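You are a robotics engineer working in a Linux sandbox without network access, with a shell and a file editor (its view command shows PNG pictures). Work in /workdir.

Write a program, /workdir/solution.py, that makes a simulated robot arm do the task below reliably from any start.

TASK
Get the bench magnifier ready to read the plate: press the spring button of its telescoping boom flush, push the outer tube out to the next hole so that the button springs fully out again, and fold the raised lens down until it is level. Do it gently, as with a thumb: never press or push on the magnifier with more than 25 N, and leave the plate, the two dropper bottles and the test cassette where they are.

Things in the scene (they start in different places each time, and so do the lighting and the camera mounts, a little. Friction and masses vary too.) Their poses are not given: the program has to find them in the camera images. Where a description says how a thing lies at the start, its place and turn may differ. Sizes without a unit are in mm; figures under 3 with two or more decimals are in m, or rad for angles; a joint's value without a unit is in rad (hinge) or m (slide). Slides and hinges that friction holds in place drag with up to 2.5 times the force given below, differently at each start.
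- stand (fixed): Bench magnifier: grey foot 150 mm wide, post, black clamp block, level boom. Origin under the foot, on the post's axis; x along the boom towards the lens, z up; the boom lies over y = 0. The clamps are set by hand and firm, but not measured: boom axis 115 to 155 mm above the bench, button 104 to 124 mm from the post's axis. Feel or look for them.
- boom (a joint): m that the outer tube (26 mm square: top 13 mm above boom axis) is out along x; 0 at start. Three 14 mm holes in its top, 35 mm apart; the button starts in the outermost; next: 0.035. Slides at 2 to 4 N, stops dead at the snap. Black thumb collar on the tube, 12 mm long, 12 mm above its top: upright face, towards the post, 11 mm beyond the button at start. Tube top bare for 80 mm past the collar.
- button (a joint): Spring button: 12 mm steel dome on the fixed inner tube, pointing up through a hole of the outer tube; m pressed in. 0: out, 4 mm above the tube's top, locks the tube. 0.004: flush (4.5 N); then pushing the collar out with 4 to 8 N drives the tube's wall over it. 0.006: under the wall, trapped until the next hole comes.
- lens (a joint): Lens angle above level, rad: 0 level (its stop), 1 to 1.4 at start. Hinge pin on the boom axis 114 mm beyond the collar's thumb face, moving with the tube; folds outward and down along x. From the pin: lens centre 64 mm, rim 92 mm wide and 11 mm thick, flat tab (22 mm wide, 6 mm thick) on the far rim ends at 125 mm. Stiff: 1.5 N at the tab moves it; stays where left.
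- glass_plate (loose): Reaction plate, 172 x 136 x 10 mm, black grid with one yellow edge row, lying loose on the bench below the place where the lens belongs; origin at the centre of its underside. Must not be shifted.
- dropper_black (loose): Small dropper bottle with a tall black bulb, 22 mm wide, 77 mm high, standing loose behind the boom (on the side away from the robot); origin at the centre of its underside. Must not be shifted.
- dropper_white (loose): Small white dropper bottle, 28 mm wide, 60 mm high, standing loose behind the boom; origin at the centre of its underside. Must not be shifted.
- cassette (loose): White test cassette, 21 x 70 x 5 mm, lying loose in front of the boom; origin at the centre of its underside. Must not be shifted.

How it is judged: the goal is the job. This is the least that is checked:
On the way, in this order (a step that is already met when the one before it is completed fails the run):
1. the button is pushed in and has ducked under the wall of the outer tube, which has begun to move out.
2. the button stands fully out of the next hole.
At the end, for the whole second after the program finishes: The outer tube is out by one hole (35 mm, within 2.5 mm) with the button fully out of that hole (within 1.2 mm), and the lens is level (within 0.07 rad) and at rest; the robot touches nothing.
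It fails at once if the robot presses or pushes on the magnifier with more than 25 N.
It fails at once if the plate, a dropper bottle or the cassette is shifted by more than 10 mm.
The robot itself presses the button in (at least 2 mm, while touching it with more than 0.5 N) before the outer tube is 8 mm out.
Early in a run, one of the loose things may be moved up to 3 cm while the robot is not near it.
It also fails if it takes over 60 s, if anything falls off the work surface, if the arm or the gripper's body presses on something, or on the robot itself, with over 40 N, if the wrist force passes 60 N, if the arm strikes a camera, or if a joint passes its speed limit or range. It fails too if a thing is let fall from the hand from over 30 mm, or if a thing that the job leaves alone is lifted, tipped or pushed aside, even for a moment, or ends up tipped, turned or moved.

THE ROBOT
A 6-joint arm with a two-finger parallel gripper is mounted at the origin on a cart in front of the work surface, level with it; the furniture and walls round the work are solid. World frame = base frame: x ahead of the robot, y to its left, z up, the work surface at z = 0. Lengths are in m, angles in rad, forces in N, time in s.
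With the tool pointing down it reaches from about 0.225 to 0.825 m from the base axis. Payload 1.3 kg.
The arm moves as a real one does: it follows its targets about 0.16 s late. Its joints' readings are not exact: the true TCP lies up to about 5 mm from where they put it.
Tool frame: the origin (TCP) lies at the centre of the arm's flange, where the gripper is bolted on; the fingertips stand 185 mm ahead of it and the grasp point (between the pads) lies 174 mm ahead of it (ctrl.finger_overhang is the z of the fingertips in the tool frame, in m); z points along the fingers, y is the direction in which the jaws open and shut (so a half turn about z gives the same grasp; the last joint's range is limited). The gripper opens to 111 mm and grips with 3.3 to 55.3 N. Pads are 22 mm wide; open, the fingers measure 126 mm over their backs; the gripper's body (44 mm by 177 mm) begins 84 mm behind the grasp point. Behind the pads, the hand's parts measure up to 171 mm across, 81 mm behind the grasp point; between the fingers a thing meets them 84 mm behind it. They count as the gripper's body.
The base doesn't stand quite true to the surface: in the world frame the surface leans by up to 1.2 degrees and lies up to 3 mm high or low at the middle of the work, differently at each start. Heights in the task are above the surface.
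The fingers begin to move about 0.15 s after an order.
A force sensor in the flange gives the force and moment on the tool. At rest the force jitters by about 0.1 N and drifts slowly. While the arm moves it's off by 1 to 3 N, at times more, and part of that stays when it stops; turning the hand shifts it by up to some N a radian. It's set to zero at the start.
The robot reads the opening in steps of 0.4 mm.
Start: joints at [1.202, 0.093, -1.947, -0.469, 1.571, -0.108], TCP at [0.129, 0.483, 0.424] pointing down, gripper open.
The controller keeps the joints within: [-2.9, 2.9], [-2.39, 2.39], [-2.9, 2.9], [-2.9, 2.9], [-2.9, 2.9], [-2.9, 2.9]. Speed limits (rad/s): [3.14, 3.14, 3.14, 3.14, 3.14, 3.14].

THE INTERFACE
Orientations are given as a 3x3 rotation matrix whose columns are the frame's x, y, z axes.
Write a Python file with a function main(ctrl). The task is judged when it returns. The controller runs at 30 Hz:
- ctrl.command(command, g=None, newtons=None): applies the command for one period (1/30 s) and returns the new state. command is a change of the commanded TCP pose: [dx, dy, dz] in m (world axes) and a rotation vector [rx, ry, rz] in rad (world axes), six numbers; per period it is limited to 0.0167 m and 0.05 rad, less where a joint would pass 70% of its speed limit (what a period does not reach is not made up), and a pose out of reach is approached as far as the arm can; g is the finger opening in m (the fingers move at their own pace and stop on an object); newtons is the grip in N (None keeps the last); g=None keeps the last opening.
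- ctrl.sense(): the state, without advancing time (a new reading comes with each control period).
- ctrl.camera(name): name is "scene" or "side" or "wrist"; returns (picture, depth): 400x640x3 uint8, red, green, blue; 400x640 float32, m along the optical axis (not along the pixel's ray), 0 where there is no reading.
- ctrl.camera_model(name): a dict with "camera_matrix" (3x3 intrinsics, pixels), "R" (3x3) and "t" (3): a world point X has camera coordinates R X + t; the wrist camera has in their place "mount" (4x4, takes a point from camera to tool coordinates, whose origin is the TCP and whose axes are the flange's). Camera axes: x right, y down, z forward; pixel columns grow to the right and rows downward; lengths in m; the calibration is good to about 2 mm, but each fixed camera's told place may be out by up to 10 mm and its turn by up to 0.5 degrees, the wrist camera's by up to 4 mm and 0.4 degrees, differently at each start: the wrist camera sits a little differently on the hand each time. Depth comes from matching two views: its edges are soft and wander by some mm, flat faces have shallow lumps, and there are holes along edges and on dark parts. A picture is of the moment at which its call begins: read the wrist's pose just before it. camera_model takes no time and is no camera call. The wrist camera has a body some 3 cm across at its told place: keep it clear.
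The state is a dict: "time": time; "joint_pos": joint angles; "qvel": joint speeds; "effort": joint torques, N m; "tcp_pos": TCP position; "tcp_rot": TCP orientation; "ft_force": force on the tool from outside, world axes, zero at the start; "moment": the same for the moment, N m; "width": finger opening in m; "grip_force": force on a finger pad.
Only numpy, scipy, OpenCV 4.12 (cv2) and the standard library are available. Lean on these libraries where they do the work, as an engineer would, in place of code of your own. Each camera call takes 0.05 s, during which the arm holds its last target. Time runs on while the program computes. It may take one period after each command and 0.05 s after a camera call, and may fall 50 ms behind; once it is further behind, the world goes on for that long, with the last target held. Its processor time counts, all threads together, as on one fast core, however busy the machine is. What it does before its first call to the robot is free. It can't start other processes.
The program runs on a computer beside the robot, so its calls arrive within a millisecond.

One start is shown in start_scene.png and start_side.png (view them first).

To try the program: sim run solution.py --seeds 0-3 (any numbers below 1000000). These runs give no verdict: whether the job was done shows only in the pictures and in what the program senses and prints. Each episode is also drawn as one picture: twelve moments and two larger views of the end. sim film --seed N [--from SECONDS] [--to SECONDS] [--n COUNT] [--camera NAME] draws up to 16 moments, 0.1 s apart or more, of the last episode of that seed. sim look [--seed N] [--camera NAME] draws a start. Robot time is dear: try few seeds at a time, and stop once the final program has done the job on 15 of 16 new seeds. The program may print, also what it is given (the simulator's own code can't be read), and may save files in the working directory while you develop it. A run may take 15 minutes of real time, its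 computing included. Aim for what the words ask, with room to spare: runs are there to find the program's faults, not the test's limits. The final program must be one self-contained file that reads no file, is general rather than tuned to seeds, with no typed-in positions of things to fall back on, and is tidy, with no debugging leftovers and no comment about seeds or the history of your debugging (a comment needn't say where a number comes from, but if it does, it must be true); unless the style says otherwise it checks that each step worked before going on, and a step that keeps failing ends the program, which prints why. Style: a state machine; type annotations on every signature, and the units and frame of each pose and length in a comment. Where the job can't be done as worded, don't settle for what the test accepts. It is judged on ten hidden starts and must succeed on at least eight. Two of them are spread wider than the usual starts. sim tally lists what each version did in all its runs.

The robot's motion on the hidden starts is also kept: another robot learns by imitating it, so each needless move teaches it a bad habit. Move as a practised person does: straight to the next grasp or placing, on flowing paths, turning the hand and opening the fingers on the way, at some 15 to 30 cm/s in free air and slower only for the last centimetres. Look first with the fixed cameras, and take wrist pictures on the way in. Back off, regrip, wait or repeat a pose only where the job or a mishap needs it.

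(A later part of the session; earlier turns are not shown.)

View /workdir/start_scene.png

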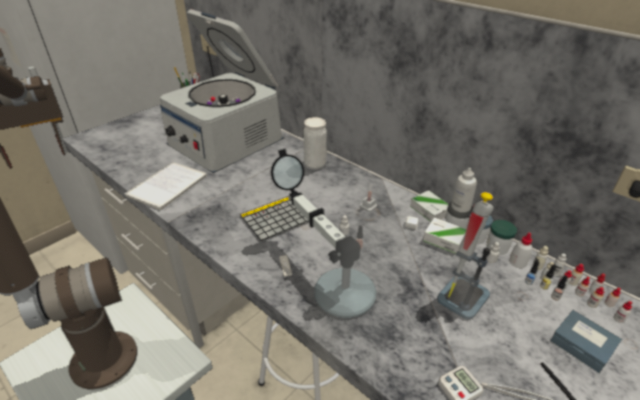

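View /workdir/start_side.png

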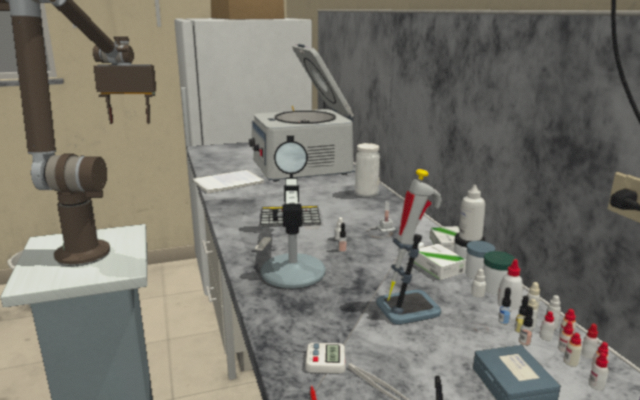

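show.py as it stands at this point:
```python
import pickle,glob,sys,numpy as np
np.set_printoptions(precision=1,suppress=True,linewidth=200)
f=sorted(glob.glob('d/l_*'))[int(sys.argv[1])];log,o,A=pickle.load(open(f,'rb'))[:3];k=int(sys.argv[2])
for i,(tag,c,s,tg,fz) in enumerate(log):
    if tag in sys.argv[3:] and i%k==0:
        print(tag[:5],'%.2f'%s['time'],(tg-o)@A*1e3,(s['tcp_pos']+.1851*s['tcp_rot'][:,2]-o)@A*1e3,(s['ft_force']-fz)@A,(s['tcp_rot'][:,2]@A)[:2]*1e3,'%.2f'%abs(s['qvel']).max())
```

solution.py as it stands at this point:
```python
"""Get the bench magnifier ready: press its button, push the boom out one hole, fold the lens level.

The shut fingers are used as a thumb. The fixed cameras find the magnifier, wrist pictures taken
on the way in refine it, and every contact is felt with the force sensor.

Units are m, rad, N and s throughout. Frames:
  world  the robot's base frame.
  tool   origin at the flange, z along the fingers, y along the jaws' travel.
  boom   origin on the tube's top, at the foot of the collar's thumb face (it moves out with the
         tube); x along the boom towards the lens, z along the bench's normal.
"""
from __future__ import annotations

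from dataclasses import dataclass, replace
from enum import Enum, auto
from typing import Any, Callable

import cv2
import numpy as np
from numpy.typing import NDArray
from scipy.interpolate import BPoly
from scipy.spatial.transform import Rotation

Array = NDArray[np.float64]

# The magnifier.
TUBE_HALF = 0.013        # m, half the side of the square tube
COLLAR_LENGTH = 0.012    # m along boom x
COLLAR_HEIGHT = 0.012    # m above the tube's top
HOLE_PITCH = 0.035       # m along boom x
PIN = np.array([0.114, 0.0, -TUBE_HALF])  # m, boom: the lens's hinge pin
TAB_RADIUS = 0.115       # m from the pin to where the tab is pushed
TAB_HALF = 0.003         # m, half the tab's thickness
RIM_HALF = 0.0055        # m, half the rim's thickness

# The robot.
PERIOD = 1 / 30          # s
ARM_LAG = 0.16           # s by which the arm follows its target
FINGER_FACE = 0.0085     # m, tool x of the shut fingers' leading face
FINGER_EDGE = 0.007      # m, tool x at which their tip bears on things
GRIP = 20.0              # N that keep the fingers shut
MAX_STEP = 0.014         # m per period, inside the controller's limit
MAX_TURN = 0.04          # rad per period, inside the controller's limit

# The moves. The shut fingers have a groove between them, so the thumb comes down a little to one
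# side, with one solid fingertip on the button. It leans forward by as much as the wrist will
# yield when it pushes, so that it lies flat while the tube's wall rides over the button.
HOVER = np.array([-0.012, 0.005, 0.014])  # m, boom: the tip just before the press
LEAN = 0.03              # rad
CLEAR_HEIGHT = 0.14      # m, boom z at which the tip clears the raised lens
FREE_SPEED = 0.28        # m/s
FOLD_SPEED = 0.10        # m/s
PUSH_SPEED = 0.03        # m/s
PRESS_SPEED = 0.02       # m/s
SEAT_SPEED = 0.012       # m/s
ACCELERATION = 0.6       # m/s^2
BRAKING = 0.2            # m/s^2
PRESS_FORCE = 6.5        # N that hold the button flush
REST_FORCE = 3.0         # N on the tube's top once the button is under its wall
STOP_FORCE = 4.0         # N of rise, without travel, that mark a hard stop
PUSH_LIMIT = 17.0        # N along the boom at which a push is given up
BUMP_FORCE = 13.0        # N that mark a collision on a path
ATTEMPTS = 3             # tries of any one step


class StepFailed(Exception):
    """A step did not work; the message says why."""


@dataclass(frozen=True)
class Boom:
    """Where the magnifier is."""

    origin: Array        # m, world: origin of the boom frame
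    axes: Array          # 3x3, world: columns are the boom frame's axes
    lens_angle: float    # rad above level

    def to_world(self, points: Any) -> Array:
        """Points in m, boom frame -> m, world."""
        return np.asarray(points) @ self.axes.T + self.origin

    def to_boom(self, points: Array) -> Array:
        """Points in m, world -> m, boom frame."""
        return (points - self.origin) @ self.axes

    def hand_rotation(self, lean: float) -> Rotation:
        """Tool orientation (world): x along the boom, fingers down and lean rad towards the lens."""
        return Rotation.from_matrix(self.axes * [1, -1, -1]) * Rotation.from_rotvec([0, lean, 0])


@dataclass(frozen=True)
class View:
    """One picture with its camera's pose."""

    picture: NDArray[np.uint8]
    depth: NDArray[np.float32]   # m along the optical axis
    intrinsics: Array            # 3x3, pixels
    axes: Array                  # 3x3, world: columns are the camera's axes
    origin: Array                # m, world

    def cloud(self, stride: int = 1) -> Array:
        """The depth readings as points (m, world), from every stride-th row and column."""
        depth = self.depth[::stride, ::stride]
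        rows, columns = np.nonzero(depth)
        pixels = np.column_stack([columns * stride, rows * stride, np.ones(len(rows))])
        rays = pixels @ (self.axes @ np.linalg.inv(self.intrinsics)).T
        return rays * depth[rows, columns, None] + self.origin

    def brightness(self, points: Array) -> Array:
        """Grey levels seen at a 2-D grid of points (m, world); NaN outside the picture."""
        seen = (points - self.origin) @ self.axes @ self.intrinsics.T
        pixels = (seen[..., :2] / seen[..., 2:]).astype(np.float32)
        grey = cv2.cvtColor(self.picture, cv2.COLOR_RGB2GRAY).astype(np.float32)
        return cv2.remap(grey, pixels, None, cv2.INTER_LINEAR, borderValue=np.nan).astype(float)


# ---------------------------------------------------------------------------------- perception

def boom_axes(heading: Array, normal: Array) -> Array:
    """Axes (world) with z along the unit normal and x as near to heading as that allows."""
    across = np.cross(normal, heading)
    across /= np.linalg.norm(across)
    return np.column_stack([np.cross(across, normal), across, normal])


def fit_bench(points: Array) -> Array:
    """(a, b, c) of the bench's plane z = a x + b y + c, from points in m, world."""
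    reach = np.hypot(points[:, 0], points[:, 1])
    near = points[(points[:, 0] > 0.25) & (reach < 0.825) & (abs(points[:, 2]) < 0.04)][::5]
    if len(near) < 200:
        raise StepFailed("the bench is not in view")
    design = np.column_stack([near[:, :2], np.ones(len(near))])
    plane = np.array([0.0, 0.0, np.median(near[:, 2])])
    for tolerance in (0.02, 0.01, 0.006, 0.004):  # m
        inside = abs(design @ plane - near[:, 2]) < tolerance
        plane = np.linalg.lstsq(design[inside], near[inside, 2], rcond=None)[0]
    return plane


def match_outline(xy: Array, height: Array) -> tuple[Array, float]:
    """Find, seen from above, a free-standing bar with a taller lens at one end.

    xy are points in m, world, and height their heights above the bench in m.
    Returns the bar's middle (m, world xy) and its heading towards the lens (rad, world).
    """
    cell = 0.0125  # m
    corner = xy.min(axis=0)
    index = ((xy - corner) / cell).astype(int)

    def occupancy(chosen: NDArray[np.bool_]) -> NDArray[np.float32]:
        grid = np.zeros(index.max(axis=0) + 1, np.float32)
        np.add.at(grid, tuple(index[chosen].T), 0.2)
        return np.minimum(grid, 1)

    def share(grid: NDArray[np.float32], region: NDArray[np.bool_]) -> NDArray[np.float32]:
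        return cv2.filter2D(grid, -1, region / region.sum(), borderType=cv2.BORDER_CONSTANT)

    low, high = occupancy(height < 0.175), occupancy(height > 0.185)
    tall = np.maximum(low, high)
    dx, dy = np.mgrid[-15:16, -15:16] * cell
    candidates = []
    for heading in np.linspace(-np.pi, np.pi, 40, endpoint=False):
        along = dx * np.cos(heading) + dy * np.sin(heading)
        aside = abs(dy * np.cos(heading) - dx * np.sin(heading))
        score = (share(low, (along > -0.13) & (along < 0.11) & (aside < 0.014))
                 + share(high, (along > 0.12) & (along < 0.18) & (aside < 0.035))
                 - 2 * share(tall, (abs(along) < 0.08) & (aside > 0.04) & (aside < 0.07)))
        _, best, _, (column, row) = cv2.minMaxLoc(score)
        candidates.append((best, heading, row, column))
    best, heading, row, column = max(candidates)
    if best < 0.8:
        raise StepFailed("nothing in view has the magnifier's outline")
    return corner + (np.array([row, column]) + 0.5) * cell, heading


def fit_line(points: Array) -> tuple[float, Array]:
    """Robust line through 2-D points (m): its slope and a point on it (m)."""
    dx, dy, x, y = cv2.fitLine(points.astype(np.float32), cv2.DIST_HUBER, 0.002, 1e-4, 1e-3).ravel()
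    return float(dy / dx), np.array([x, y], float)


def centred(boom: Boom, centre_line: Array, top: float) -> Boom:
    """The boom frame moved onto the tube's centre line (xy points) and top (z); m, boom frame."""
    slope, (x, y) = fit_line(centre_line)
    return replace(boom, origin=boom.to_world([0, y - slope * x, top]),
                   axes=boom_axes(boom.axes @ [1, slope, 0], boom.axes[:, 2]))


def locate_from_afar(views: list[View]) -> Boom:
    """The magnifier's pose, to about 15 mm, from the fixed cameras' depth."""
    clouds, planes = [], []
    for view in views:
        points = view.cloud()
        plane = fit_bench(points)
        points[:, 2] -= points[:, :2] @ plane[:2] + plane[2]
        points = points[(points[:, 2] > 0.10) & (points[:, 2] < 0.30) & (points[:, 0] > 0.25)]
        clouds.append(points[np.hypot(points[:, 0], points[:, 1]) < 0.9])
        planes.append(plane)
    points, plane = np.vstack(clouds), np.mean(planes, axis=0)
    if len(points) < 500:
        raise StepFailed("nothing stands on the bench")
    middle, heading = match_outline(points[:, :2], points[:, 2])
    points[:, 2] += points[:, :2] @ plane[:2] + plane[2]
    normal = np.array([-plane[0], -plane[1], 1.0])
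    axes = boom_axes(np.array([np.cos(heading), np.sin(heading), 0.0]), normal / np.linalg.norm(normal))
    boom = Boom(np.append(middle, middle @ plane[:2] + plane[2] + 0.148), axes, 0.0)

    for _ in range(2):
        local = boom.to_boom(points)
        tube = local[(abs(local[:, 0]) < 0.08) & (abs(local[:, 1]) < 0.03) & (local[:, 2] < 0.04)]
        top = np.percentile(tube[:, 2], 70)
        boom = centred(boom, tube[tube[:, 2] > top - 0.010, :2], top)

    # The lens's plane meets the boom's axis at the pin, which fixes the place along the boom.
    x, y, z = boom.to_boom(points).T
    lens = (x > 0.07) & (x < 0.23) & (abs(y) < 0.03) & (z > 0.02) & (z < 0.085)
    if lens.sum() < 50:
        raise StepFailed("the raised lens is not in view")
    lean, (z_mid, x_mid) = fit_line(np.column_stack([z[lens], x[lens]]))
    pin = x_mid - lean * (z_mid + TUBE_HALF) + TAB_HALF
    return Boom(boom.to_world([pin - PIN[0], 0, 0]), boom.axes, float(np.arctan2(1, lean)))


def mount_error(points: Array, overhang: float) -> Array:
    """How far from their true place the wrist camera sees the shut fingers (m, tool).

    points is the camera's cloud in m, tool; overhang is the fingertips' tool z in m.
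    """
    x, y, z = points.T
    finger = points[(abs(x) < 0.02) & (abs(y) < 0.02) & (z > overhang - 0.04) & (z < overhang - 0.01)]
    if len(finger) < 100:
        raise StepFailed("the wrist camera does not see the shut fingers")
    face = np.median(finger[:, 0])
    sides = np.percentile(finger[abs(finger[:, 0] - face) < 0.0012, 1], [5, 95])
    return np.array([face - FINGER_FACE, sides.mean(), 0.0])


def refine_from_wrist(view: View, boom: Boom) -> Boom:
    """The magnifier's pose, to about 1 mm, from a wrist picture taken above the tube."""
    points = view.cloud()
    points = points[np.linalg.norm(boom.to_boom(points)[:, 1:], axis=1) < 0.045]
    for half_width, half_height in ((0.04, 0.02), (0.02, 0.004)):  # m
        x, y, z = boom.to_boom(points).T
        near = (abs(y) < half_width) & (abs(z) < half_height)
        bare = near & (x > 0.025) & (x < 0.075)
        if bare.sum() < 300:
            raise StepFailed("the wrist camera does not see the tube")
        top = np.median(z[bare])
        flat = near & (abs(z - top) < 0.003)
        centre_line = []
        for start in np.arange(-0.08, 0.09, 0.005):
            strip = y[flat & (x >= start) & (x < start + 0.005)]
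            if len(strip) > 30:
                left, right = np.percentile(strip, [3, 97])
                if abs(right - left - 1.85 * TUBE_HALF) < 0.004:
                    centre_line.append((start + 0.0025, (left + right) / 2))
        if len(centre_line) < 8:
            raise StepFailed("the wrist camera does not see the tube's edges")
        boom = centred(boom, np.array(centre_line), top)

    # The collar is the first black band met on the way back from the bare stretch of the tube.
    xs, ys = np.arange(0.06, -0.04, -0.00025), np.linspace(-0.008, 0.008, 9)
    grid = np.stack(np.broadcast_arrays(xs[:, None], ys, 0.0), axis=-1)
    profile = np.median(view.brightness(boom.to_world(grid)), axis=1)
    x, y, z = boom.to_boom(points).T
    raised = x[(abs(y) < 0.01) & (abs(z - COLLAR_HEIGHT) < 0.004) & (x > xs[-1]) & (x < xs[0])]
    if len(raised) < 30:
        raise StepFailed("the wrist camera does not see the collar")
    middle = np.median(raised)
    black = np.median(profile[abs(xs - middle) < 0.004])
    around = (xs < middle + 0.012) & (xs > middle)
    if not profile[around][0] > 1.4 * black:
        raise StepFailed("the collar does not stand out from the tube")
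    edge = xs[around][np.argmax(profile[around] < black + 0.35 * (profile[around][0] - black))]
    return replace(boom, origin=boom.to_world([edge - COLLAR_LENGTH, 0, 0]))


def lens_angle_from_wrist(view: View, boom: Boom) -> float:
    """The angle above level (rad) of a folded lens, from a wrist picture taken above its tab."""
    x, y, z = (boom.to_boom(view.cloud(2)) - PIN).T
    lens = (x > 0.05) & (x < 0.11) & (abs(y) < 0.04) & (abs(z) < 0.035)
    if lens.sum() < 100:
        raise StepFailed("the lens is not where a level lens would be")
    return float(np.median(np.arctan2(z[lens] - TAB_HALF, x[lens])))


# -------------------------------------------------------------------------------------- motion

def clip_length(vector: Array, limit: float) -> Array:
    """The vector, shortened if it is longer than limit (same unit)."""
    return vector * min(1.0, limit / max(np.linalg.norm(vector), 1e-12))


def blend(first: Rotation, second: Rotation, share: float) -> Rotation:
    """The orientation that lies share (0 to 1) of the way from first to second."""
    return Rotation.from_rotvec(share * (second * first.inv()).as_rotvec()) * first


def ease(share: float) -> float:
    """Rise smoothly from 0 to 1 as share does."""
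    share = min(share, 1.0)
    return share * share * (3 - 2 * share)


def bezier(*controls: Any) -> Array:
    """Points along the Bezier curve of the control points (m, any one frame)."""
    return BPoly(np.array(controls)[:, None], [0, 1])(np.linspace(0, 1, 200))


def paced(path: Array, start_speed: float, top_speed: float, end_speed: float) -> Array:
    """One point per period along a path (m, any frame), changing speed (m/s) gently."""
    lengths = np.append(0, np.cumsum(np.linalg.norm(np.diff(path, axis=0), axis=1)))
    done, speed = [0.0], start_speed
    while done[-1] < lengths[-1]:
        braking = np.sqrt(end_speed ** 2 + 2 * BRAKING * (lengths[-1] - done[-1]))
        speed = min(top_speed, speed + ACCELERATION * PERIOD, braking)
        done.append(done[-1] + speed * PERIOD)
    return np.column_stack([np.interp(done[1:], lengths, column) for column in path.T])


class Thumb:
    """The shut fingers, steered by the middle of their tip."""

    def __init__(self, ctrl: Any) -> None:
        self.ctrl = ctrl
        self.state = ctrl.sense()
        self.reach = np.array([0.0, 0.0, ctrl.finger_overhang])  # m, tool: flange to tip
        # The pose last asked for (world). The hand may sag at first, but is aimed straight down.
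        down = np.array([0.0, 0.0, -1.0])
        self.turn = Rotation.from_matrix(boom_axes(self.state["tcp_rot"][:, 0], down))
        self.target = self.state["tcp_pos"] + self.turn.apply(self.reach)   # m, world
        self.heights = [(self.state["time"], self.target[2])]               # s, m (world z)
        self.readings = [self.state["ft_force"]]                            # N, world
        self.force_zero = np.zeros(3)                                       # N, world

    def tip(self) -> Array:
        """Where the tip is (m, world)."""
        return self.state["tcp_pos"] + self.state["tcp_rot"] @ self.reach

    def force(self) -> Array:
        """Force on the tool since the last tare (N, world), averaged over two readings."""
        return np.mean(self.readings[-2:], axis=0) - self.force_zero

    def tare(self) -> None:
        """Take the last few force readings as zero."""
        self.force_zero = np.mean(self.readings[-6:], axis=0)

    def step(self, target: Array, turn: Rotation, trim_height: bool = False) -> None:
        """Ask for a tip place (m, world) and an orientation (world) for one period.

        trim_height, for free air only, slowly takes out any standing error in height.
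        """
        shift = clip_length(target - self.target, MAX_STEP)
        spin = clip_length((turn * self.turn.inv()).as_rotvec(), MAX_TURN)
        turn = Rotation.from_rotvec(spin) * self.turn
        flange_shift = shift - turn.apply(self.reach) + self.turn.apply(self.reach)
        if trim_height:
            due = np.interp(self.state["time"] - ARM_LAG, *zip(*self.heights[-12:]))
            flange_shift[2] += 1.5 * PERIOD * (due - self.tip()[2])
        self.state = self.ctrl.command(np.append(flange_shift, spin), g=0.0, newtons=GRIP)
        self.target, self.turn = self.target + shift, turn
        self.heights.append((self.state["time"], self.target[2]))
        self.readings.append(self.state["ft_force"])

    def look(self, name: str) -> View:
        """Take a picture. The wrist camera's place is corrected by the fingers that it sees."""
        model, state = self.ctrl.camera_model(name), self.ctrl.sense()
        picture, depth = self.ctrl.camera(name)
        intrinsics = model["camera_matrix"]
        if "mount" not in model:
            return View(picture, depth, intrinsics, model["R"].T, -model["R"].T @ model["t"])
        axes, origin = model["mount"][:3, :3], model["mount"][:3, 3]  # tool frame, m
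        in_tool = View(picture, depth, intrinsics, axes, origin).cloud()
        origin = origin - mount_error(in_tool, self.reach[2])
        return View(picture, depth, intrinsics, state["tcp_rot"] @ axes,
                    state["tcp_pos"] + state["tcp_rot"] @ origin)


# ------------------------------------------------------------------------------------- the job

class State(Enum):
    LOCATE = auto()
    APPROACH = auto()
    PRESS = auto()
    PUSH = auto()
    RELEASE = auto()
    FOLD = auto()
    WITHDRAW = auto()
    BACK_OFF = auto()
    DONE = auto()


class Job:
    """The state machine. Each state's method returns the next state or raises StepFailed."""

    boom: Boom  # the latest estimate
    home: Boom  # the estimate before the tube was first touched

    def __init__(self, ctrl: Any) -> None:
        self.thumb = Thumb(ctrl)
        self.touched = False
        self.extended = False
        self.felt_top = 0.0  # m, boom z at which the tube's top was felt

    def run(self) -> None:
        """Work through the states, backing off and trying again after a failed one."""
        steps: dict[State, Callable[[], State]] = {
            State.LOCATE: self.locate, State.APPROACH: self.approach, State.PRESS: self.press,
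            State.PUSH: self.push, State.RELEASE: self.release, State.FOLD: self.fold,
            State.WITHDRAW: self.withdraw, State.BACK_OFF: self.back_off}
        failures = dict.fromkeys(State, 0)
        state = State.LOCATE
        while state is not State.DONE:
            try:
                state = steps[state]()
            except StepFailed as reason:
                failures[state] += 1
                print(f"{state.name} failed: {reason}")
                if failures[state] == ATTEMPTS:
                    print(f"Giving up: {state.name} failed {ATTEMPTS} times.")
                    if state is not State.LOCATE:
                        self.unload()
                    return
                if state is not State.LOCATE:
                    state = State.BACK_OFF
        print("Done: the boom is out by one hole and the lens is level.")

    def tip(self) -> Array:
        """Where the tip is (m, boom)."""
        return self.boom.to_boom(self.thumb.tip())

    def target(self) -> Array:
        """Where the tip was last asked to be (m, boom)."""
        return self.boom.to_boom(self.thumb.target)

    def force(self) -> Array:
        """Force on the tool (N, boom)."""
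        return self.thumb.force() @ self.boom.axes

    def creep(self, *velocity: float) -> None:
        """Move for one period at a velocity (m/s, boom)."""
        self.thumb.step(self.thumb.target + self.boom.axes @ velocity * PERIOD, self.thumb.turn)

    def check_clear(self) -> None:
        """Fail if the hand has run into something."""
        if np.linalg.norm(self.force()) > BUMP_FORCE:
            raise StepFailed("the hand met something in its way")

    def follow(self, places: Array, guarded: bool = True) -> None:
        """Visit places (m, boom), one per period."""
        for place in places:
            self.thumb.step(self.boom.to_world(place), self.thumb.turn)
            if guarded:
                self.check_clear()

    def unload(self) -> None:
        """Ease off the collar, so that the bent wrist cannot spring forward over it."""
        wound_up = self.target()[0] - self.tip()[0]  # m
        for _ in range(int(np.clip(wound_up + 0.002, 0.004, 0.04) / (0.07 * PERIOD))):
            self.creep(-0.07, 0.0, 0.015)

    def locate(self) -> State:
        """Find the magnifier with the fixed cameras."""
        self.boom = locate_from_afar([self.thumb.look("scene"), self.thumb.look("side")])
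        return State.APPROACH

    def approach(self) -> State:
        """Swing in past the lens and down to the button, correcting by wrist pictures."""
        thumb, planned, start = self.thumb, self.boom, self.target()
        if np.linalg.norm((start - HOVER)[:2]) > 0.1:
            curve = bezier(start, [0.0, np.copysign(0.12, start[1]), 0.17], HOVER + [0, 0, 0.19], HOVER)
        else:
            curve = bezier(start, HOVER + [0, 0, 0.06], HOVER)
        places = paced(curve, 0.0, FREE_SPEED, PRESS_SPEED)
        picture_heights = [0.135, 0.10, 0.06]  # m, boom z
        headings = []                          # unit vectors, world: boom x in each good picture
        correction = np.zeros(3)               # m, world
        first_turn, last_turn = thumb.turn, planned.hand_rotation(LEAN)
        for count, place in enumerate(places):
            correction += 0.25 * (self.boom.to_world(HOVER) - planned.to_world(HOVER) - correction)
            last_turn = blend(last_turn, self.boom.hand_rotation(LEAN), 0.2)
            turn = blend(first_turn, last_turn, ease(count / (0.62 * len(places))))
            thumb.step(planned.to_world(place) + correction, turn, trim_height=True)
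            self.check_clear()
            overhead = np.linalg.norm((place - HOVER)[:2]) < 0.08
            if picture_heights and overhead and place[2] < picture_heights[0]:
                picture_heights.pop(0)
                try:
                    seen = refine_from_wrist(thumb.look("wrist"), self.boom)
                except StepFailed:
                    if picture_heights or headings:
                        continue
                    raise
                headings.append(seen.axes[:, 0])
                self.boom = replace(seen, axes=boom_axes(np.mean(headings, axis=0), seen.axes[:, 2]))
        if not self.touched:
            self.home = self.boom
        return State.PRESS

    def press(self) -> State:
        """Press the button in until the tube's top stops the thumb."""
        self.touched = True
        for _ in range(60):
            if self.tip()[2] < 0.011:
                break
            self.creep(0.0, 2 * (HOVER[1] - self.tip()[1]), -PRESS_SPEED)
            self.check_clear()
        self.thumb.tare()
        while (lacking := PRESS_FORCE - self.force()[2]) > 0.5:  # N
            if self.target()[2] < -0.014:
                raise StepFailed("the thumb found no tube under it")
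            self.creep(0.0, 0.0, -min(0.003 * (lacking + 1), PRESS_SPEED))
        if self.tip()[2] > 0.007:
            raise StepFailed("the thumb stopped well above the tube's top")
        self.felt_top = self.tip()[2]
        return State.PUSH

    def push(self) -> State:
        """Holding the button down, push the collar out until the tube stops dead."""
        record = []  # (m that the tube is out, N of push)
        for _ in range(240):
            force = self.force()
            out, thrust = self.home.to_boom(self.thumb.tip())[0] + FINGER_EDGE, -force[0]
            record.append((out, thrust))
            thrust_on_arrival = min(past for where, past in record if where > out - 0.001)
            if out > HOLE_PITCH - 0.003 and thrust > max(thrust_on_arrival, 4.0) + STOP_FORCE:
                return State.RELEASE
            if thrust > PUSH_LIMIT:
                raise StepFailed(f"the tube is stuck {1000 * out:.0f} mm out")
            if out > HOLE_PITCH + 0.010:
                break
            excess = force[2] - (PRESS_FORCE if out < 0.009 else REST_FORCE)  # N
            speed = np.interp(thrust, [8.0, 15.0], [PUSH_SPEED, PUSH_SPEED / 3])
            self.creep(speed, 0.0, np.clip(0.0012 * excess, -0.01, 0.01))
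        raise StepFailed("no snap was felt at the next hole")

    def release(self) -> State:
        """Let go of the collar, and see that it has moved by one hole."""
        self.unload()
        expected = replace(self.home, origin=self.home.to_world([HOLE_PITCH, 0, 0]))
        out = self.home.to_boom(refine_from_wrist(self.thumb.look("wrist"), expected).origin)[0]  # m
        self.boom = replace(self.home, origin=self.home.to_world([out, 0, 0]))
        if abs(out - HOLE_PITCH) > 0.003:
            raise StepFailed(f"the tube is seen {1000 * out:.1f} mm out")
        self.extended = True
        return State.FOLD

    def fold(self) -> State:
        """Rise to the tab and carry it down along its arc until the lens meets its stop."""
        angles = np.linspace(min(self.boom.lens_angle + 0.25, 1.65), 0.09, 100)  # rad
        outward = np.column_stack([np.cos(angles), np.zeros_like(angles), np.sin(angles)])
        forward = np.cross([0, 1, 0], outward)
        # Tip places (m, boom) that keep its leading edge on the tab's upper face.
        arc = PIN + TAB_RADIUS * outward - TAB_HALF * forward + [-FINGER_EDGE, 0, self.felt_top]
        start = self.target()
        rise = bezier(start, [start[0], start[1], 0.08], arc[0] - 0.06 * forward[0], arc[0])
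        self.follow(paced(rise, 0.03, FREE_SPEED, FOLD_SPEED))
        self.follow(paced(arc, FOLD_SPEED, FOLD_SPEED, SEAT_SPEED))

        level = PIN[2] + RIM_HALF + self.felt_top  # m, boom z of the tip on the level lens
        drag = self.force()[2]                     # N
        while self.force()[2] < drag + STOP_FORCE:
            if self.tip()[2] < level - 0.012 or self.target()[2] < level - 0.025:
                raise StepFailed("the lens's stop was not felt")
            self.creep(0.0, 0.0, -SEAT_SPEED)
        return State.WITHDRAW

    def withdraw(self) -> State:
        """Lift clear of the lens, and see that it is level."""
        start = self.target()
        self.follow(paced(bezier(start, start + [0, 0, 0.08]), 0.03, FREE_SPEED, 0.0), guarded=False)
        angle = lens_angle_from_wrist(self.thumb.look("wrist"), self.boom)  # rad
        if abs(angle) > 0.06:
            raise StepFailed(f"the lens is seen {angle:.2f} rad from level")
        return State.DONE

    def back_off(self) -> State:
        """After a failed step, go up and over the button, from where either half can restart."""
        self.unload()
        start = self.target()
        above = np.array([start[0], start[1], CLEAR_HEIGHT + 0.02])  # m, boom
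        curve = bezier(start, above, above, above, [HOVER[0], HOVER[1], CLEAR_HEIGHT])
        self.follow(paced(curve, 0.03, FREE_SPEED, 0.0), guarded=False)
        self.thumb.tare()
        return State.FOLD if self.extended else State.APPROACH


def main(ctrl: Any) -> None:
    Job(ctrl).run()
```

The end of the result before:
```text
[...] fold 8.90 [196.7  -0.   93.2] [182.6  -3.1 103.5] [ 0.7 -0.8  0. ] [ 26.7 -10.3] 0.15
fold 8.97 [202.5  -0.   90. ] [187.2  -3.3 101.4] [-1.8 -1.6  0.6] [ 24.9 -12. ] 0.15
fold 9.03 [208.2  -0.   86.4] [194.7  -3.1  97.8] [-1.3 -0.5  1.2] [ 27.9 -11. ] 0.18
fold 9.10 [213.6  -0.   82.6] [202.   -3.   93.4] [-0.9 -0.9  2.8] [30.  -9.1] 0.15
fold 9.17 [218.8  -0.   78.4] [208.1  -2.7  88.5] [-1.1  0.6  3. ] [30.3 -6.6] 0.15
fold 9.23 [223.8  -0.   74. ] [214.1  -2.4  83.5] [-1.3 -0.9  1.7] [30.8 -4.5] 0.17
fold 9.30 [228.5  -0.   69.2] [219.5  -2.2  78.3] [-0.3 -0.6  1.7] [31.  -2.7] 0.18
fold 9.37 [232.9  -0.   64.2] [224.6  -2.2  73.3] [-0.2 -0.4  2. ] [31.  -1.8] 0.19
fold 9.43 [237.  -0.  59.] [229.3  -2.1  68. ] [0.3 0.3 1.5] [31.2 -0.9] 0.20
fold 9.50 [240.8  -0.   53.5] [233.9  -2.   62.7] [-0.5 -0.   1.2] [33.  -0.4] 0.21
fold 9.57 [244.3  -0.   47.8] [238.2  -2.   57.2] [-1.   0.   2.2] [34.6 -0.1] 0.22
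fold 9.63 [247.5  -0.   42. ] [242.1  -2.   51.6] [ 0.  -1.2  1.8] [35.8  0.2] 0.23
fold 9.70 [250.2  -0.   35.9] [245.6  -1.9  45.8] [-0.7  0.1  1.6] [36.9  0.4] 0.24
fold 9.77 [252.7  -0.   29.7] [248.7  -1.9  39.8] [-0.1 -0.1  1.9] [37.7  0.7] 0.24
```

```bash
cd /workdir; python3 - <<'E'
s=open('solution.py').read()
def rep(a,b):
    global s
    assert s.count(a)==1,a
    s=s.replace(a,b)
rep('''        wound_up = self.target()[0] - self.tip()[0]  # m
        for _ in range(int(np.clip(wound_up + 0.002, 0.004, 0.04) / (0.07 * PERIOD))):
            self.creep(-0.07, 0.0, 0.015)
''','''        for _ in range(20):
            if -self.force()[0] < 5.0:  # N; the arm's lag takes off the rest
                break
            self.creep(-0.06, 0.0, 0.01)
''')
a=s.index('        for _ in range(60):');b=s.index('        if self.tip()[2] > 0.007')
s=s[:a]+'''        for _ in range(60):
            if self.tip()[2] < 0.011:
                break
            self.creep(*STEERING * (HOVER - self.tip())[:2], -PRESS_SPEED)
            self.check_clear()
        self.thumb.tare()
        while (load := self.force()[2]) < FLUSH_FORCE:  # N
            if self.target()[2] < -0.014:
                raise StepFailed("the thumb found no tube under it")
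            free = np.interp(load, [0.8, 2.2], [1.0, 0.0])  # 1 in the air, 0 on the button
            self.creep(*free * STEERING * (HOVER - self.tip())[:2], -PRESS_SPEED * max(free, 0.4))
'''+s[b:]
rep('''PRESS_FORCE = 6.5        # N that hold the button flush
''','''STEERING = 2.0           # 1/s at which the tip is drawn back onto its line
FLUSH_FORCE = 5.5        # N, more than the button's spring gives: the tube's top is reached
PRESS_FORCE = 7.0        # N that hold the button flush
''')
rep('''            excess = force[2] - (PRESS_FORCE if out < 0.009 else REST_FORCE)  # N
            speed = np.interp(thrust, [8.0, 15.0], [PUSH_SPEED, PUSH_SPEED / 3])
            self.creep(speed, 0.0, np.clip(0.0012 * excess, -0.01, 0.01))
''','''            # Velocities in m/s: slow down under load, yield sideways, and keep the downward force.
            ahead = np.interp(thrust, [8.0, 15.0], [PUSH_SPEED, PUSH_SPEED / 3])
            aside = 0.0025 * force[1] + STEERING * (HOVER[1] - self.tip()[1])
            excess = force[2] - (PRESS_FORCE if out < 0.009 else REST_FORCE)  # N
            self.creep(ahead, np.clip(aside, -0.015, 0.015), np.clip(0.0015 * excess, -0.01, 0.006))
''')
rep('out > HOLE_PITCH - 0.003 and','out > HOLE_PITCH - 0.002 and')
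rep('if abs(out - HOLE_PITCH) > 0.003:','if not -0.002 < out - HOLE_PITCH < 0.005:  # a loaded wrist overstates the travel')
rep('RIM_HALF = 0.0055        # m, half the rim\'s thickness\n','')
rep('PIN[2] + RIM_HALF','PIN[2] + TAB_HALF')
rep('1.65), 0.09, 100','1.65), 0.05, 100')
rep('SEAT_SPEED = 0.012 ','SEAT_SPEED = 0.018 ')
rep('''    return np.column_stack([np.interp(done[1:], lengths, column) for column in path.T])''','''    stations = np.array(done[1:]) * lengths[-1] / done[-1]  # m along the path
    return np.column_stack([np.interp(stations, lengths, column) for column in path.T])''')
open('solution.py','w').write(s)
s=open('spy.py').read()
s=s.replace("    j.run()\n","""    j.run()
    if INSPECT:
        tag[0]='insp';st=j.target();j.follow(paced(bezier(st,[st[0],-.01,.12],[-.1,-.01,.12],[-.09,-.01,.05]),0,.28,0),False)
        for i in range(8):j.creep(0,0,0)
        pics.append((j.thumb.look('wrist').__dict__,j.boom.__dict__))
""")
open('spy.py','w').write(s)
E
(cat solution.py spy.py; echo INSPECT=1) > x.py; sim run x.py --seeds 3-6;  python3 show.py -4 2 press push release fold | head -64
```

```text
seed 3: ran (16.27 s, 0.07 s of it while the program computed)
  peaks (forces smoothed over 0.04 s; joint_speed as a share of its limit): {'wrist_N': 16.02, 'joint_speed': 0.38}
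  printed:
       pic [-9.5 -6.2  7. ] -0.017
       pic [ 1.3 -0.1 -0.2] -0.002
       pic [ 0.8 -0.4 -0.1] -0.002
    approach t=4.3 tip [-11.2   7.6  21.6] F [ 0.1  0.4 -1. ] max 3.5 maxx 2.0
    press t=5.3 tip [-12.    4.4  -1.4] F [2.4 2.6 5.7] max 7.2 maxx 0.6
    push t=7.7 tip [28.9  7.6 -1.8] F [-9.  -1.5  2.7] max 16.3 maxx 14.4
       pic [1.8 0.1 0.2] -0.004
    release t=8.0 tip [-7.8  7.7 -1.4] F [-4.5 -1.7  1.4] max 12.2 maxx 11.8
    fold t=11.6 tip [223.4   1.4 -14.8] F [0.3 1.5 5.9] max 6.4 maxx 4.5
       lens 0.017 from 1.11 at [ 0.507 -0.153  0.126] yaw 1.70
    withdraw t=12.5 tip [222.6   4.4  53.7] F [-0.   0.1 -0.7] max 7.6 maxx 0.7
    Done: the boom is out by one hole and the lens is level.
seed 4: ran (16.02 s, 0.08 s of it while the program computed)
  peaks (forces smoothed over 0.04 s; joint_speed as a share of its limit): {'wrist_N': 12.11, 'joint_speed': 0.31}
  printed:
       pic [ -7.2 -12.7   0.1] -0.010
       pic [ 0.5 -0.4 -0.2] 0.000
       pic [ 0.5 -0.3 -0.1] 0.000
    approach t=4.3 tip [-15.5   3.8  20.3] F [-1.2 -1.6 -1.8] max 3.9 maxx 2.5
    press t=5.3 tip [-12.    3.6   3.7] F [0.4 2.  6.1] max 7.0 maxx 1.2
    push t=7.2 tip [29.1  5.9  3.3] F [-8.5 -3.9  2.1] max 13.2 maxx 11.1
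       pic [ 2.5 -0.5 -0. ] 0.006
    release t=7.6 tip [-8.3  6.4  3.5] F [-4.3 -5.   1.3] max 11.9 maxx 10.3
    fold t=11.3 tip [223.2  -2.6  -9.9] F [1.9 1.3 4.5] max 5.2 maxx 2.7
       lens 0.001 from 1.23 at [ 0.605 -0.116  0.157] yaw 1.57
    withdraw t=12.2 tip [215.2  -1.9  59.7] F [ 0.2  0.1 -0.2] max 6.9 maxx 2.1
    Done: the boom is out by one hole and the lens is level.
seed 5: ran (15.77 s, 0.07 s of it while the program computed)
  peaks (forces smoothed over 0.04 s; joint_speed as a share of its limit): {'wrist_N': 11.76, 'joint_speed': 0.34}
  printed:
       pic [-7.8 -7.4 -1.3] -0.033
       pic [ 0.5 -0.1 -0.3] -0.006
       pic [ 0.5 -0.9 -0. ] -0.000
    approach t=4.2 tip [-15.1   5.7  21.3] F [-1.3  0.7 -0.8] max 3.5 maxx 3.2
    press t=5.1 tip [-11.6   3.8   1.9] F [1.2 3.1 5.8] max 7.5 maxx 1.7
    push t=6.9 tip [28.8  6.3  1.7] F [-8.3 -3.5  0.1] max 11.4 maxx 9.7
       pic [ 2.   0.4 -0.1] -0.004
    release t=7.3 tip [-8.2  6.7  1.7] F [-3.6 -4.4  1.4] max 11.9 maxx 10.8
    fold t=11.1 tip [221.   -1.6 -11.6] F [0.7 1.5 5. ] max 5.3 maxx 3.1
       lens 0.004 from 1.34 at [ 0.503 -0.126  0.148] yaw 1.46
    withdraw t=12.0 tip [220.5   0.6  57.3] F [ 0.3 -0.  -0.4] max 6.2 maxx 1.6
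    Done: the boom is out by one hole and the lens is level.
seed 6: ran (15.98 s, 0.08 s of it while the program computed)
  peaks (forces smoothed over 0.04 s; joint_speed as a share of its limit): {'wrist_N': 14.94, 'joint_speed': 0.36}
  printed:
       pic [-16.7   1.1   0.1] -0.041
       pic [ 0.5 -0.4 -0.1] -0.001
       pic [ 1.  -0.5 -0. ] 0.003
    approach t=4.3 tip [-15.6   4.9  20.6] F [1.  2.1 1.1] max 3.8 maxx 1.0
    press t=5.3 tip [-10.3   2.9  -1.5] F [1.6 2.9 6.4] max 7.8 maxx 0.7
    push t=7.4 tip [28.7  5.6 -1.9] F [-9.2 -3.7  2.3] max 15.6 maxx 15.1
       pic [1.3 0.3 0.3] -0.003
    release t=7.8 tip [-7.5  6.  -1.3] F [-4.1 -4.6 -0.3] max 12.7 maxx 11.8
    fold t=11.3 tip [223.2  -4.  -15.8] F [-0.1  1.8  6.3] max 7.0 maxx 4.2
       lens 0.010 from 1.07 at [ 0.507 -0.169  0.159] yaw 1.62
    withdraw t=12.2 tip [223.6  -1.8  52.9] F [0.2 0.2 0.2] max 7.9 maxx 1.0
    Done: the boom is out by one hole and the lens is level.
seed 3 drawn, picture: /workdir/pics/film_17_3.png
seed 4 drawn, picture: /workdir/pics/film_17_4.png
seed 5 drawn, picture: /workdir/pics/film_17_5.png
seed 6 drawn, picture: /workdir/pics/film_17_6.png
4 run
press 4.22 [-11.8   5.   13.3] [-15.1   5.5  17.6] [-1.6  0.2 -0.5] [25.2  0.9] 0.13
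press 4.29 [-11.4   4.9  12. ] [-14.5   5.1  15. ] [-1.7  0.6 -0.1] [26.5  0.6] 0.10
press 4.36 [-11.    4.9  10.7] [-13.7   4.7  13.1] [-1.   0.1  0.4] [27.4  0. ] 0.08
press 4.42 [-10.8   4.9   9.3] [-13.1   4.6  11.4] [-1.4 -0.5  0.4] [28.   0.2] 0.07
press 4.49 [-10.6   4.9   8. ] [-12.4   4.4   9.9] [0.4 0.5 0. ] [28.6  0. ] 0.07
press 4.56 [-10.5   5.    6.7] [-12.    4.4   8.4] [-0.4  0.2 -0.4] [28.9  0.1] 0.07
press 4.62 [-10.5   5.1   5.3] [-11.7   4.4   7. ] [ 0.  -0.5 -0.3] [29.1  0.1] 0.06
press 4.69 [-10.6   5.2   4. ] [-11.5   4.4   5.6] [0.1 0.3 0.8] [29.3 -0.1] 0.09
press 4.76 [-10.6   5.2   2.7] [-11.6   4.    5.1] [0.4 1.2 1.9] [28.6 -2.1] 0.07
press 4.83 [-10.6   5.3   1.9] [-11.6   4.    3.9] [0.2 1.5 1.7] [28.8 -2.3] 0.06
press 4.89 [-10.7   5.3   1.4] [-11.7   4.    3.1] [0.2 2.  2.1] [28.7 -2.6] 0.04
press 4.96 [-10.7   5.3   0.9] [-11.6   4.    2.3] [0.3 2.  3.1] [28.8 -2.8] 0.03
press 5.03 [-10.7   5.3   0.3] [-11.7   3.9   2. ] [1.  2.8 5.2] [28.6 -3.3] 0.03
push 5.09 [-10.7   5.3  -0.2] [-11.6   3.8   1.8] [1.7 4.1 7.7] [28.4 -4. ] 0.04
push 5.16 [-8.7  6.1 -0.3] [-11.6   3.7   1.7] [1.3 4.1 8.6] [27.7 -5. ] 0.04
push 5.22 [-6.7  6.9 -0.1] [-11.6   3.7   1.7] [0.2 4.  9.3] [24.9 -5.7] 0.05
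push 5.29 [-4.7  7.8  0. ] [-11.6   3.8   1.6] [0.3 3.4 9.9] [25.4 -7.5] 0.08
push 5.36 [-2.7  8.5  0.3] [-11.6   3.9   1.5] [ 0.4  2.1 11. ] [25.7 -9.2] 0.05
push 5.42 [-0.7  9.1  0.7] [-11.6   4.1   1.7] [-1.3 -0.6  8.3] [ 23.9 -10.5] 0.04
push 5.49 [1.3 9.4 0.9] [-11.4   4.4   1.7] [-4.  -3.4  5.8] [ 19.8 -10.2] 0.09
push 5.56 [3.3 9.1 0.9] [-10.8   5.    1.7] [-4.7 -3.5  6. ] [17.6 -9.2] 0.06
push 5.62 [5.3 8.6 0.8] [-9.9  5.4  1.7] [-5.4 -2.2  6. ] [14.8 -7.7] 0.06
push 5.69 [7.3 8.  0.7] [-8.9  5.5  1.6] [-5.7 -1.9  6.8] [12.8 -6.7] 0.06
push 5.76 [9.3 7.6 0.6] [-7.3  5.4  1.5] [-5.4 -0.6  7.6] [12.  -5.8] 0.06
push 5.83 [11.3  7.4  0.7] [-6.5  5.4  1.4] [-6.6 -0.2  8.1] [ 8.5 -4.7] 0.06
push 5.89 [13.3  7.2  0.8] [-5.8  5.4  1.4] [-7.2 -0.   7.5] [ 5.4 -3.8] 0.06
push 5.96 [15.3  7.2  0.8] [-4.4  5.3  1.4] [-6.9 -0.2  7.5] [ 4.1 -3.4] 0.11
push 6.03 [17.3  7.1  0.9] [-3.9  5.4  1.4] [-8.6 -0.9  6.2] [ 0.8 -2.6] 0.05
push 6.09 [19.3  7.   0.9] [-3.1  5.4  1.4] [-9.5 -1.   6.1] [-0.5 -2. ] 0.13
push 6.16 [21.1  6.6  0.8] [1.  5.2 1.2] [-5.6  1.3  8.4] [ 5.  -2.6] 0.12
push 6.22 [23.   6.6  0.8] [5.1 5.1 1.1] [-3.8  3.6  9.7] [ 8.4 -2.5] 0.09
push 6.29 [25.   7.1  1.2] [7.3 5.2 1.1] [-4.2  3.4  8.8] [ 8.4 -2.2] 0.06
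push 6.36 [27.   7.7  1.6] [9.6 5.3 1.1] [-4.4  1.7  8.5] [ 8.8 -2.2] 0.06
push 6.42 [29.   8.1  2. ] [12.   5.4  1.2] [-3.7  0.8  6.7] [ 9.9 -2.5] 0.06
push 6.49 [31.   8.3  2.4] [14.4  5.6  1.3] [-4.5 -1.   5.6] [11.2 -2.8] 0.06
push 6.56 [33.   8.2  2.7] [16.8  5.7  1.4] [-5.  -0.9  4.9] [12.4 -2.9] 0.06
push 6.62 [35.   7.9  2.9] [20.   5.6  1.3] [-2.5 -0.9  4.8] [16.7 -3.3] 0.09
push 6.69 [37.   7.7  3.1] [23.1  5.7  1.3] [-2.5  0.3  5.5] [18.1 -2.9] 0.07
push 6.76 [39.   7.5  3.3] [25.1  5.7  1.3] [-4.2 -0.2  4.8] [17.6 -2. ] 0.06
push 6.83 [41.   7.4  3.6] [28.4  5.8  1.4] [-3.9 -0.5  3.4] [20.6 -1.2] 0.09
push 6.89 [43.   7.3  3.7] [28.8  6.2  1.6] [-7.6 -3.1  0.5] [13.8  0.6] 0.06
relea 6.96 [45.   6.8  3.6] [28.9  6.3  1.8] [-9.6 -4.4 -0.4] [7.9 1.8] 0.06
relea 7.03 [41.   6.8  4.2] [29.   6.3  1.8] [-10.5  -4.6  -0.7] [5.6 2.3] 0.06
relea 7.09 [37.   6.8  4.9] [29.   6.4  1.8] [-10.8  -4.8  -0.2] [6.1 3. ] 0.08
relea 7.16 [33.   6.8  5.6] [29.   6.5  1.7] [-9.6 -5.4  0.2] [10.6  2.9] 0.10
relea 7.22 [29.   6.8  6.2] [28.9  6.6  1.7] [-6.8 -5.9  0.8] [17.2  2.7] 0.14
relea 7.29 [25.   6.8  6.9] [28.8  6.6  1.7] [-4.4 -5.   0.9] [26.8  2.6] 0.30
fold 7.41 [21.   6.8  7.6] [28.6  6.7  1.9] [-1.6 -3.3  1.8] [44.6  2.2] 0.15
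fold 7.47 [21.1  6.8 11.5] [28.2  7.5  2. ] [ 0.2 -2.1  1.2] [50.6  5. ] 0.15
fold 7.54 [21.4  6.7 18.1] [27.1 10.1  2.6] [-0.4  0.7 -1.1] [41.6 15.5] 0.29
fold 7.61 [22.6  6.6 27.2] [26.9 10.7  7. ] [-0.8  0.1 -2.1] [36.1 18.5] 0.27
fold 7.67 [25.3  6.3 38.8] [27.5  8.8 16.4] [-0.1  0.4 -1.3] [34.1 13. ] 0.40
fold 7.74 [30.6  5.8 52.2] [27.   8.6 26.6] [ 0.3 -0.1 -1.7] [33.  12.3] 0.52
fold 7.81 [39.2  4.9 65.6] [27.5  8.7 38.2] [ 0.2  0.1 -1.7] [33.  11.9] 0.56
fold 7.88 [49.6  4.  76.5] [29.9  8.1 51.2] [-2.9  0.1 -0.5] [28.2 10.8] 0.54
fold 7.94 [61.1  3.1 84.8] [40.1  6.6 63.2] [-0.1 -1.2 -1.2] [29.   8.8] 0.48
fold 8.01 [72.8  2.3 90.9] [50.9  5.4 73. ] [-0.  -0.5 -0.5] [28.2  8.3] 0.39
fold 8.07 [84.3  1.6 95.4] [62.4  4.6 80.7] [-0.2 -0.4 -0.4] [28.3  8.3] 0.34
fold 8.14 [95.4  1.1 98.6] [74.4  3.8 86.5] [-0.7 -1.1 -0.8] [28.2  8.5] 0.36
fold 8.21 [105.7   0.6 100.7] [86.9  3.2 90.6] [-0.5  0.2 -0.9] [28.  9.] 0.37
fold 8.28 [115.3   0.3 102.2] [100.2   2.6  93.7] [ 0.5 -0.1 -1.1] [37.3  7.9] 0.30
fold 8.34 [124.1   0.1 103.1] [109.8   2.2  95.9] [ 0.5  0.3 -0.7] [35.2  8.5] 0.29
fold 8.41 [132.    0.  103.6] [117.3   1.6  98. ] [ 0.5 -0.2 -1.8] [28.7  7.4] 0.26
fold 8.47 [139.    0.  103.8] [125.1   0.9  99.8] [ 0.3 -0.6 -0.4] [27.1  5.5] 0.24
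```

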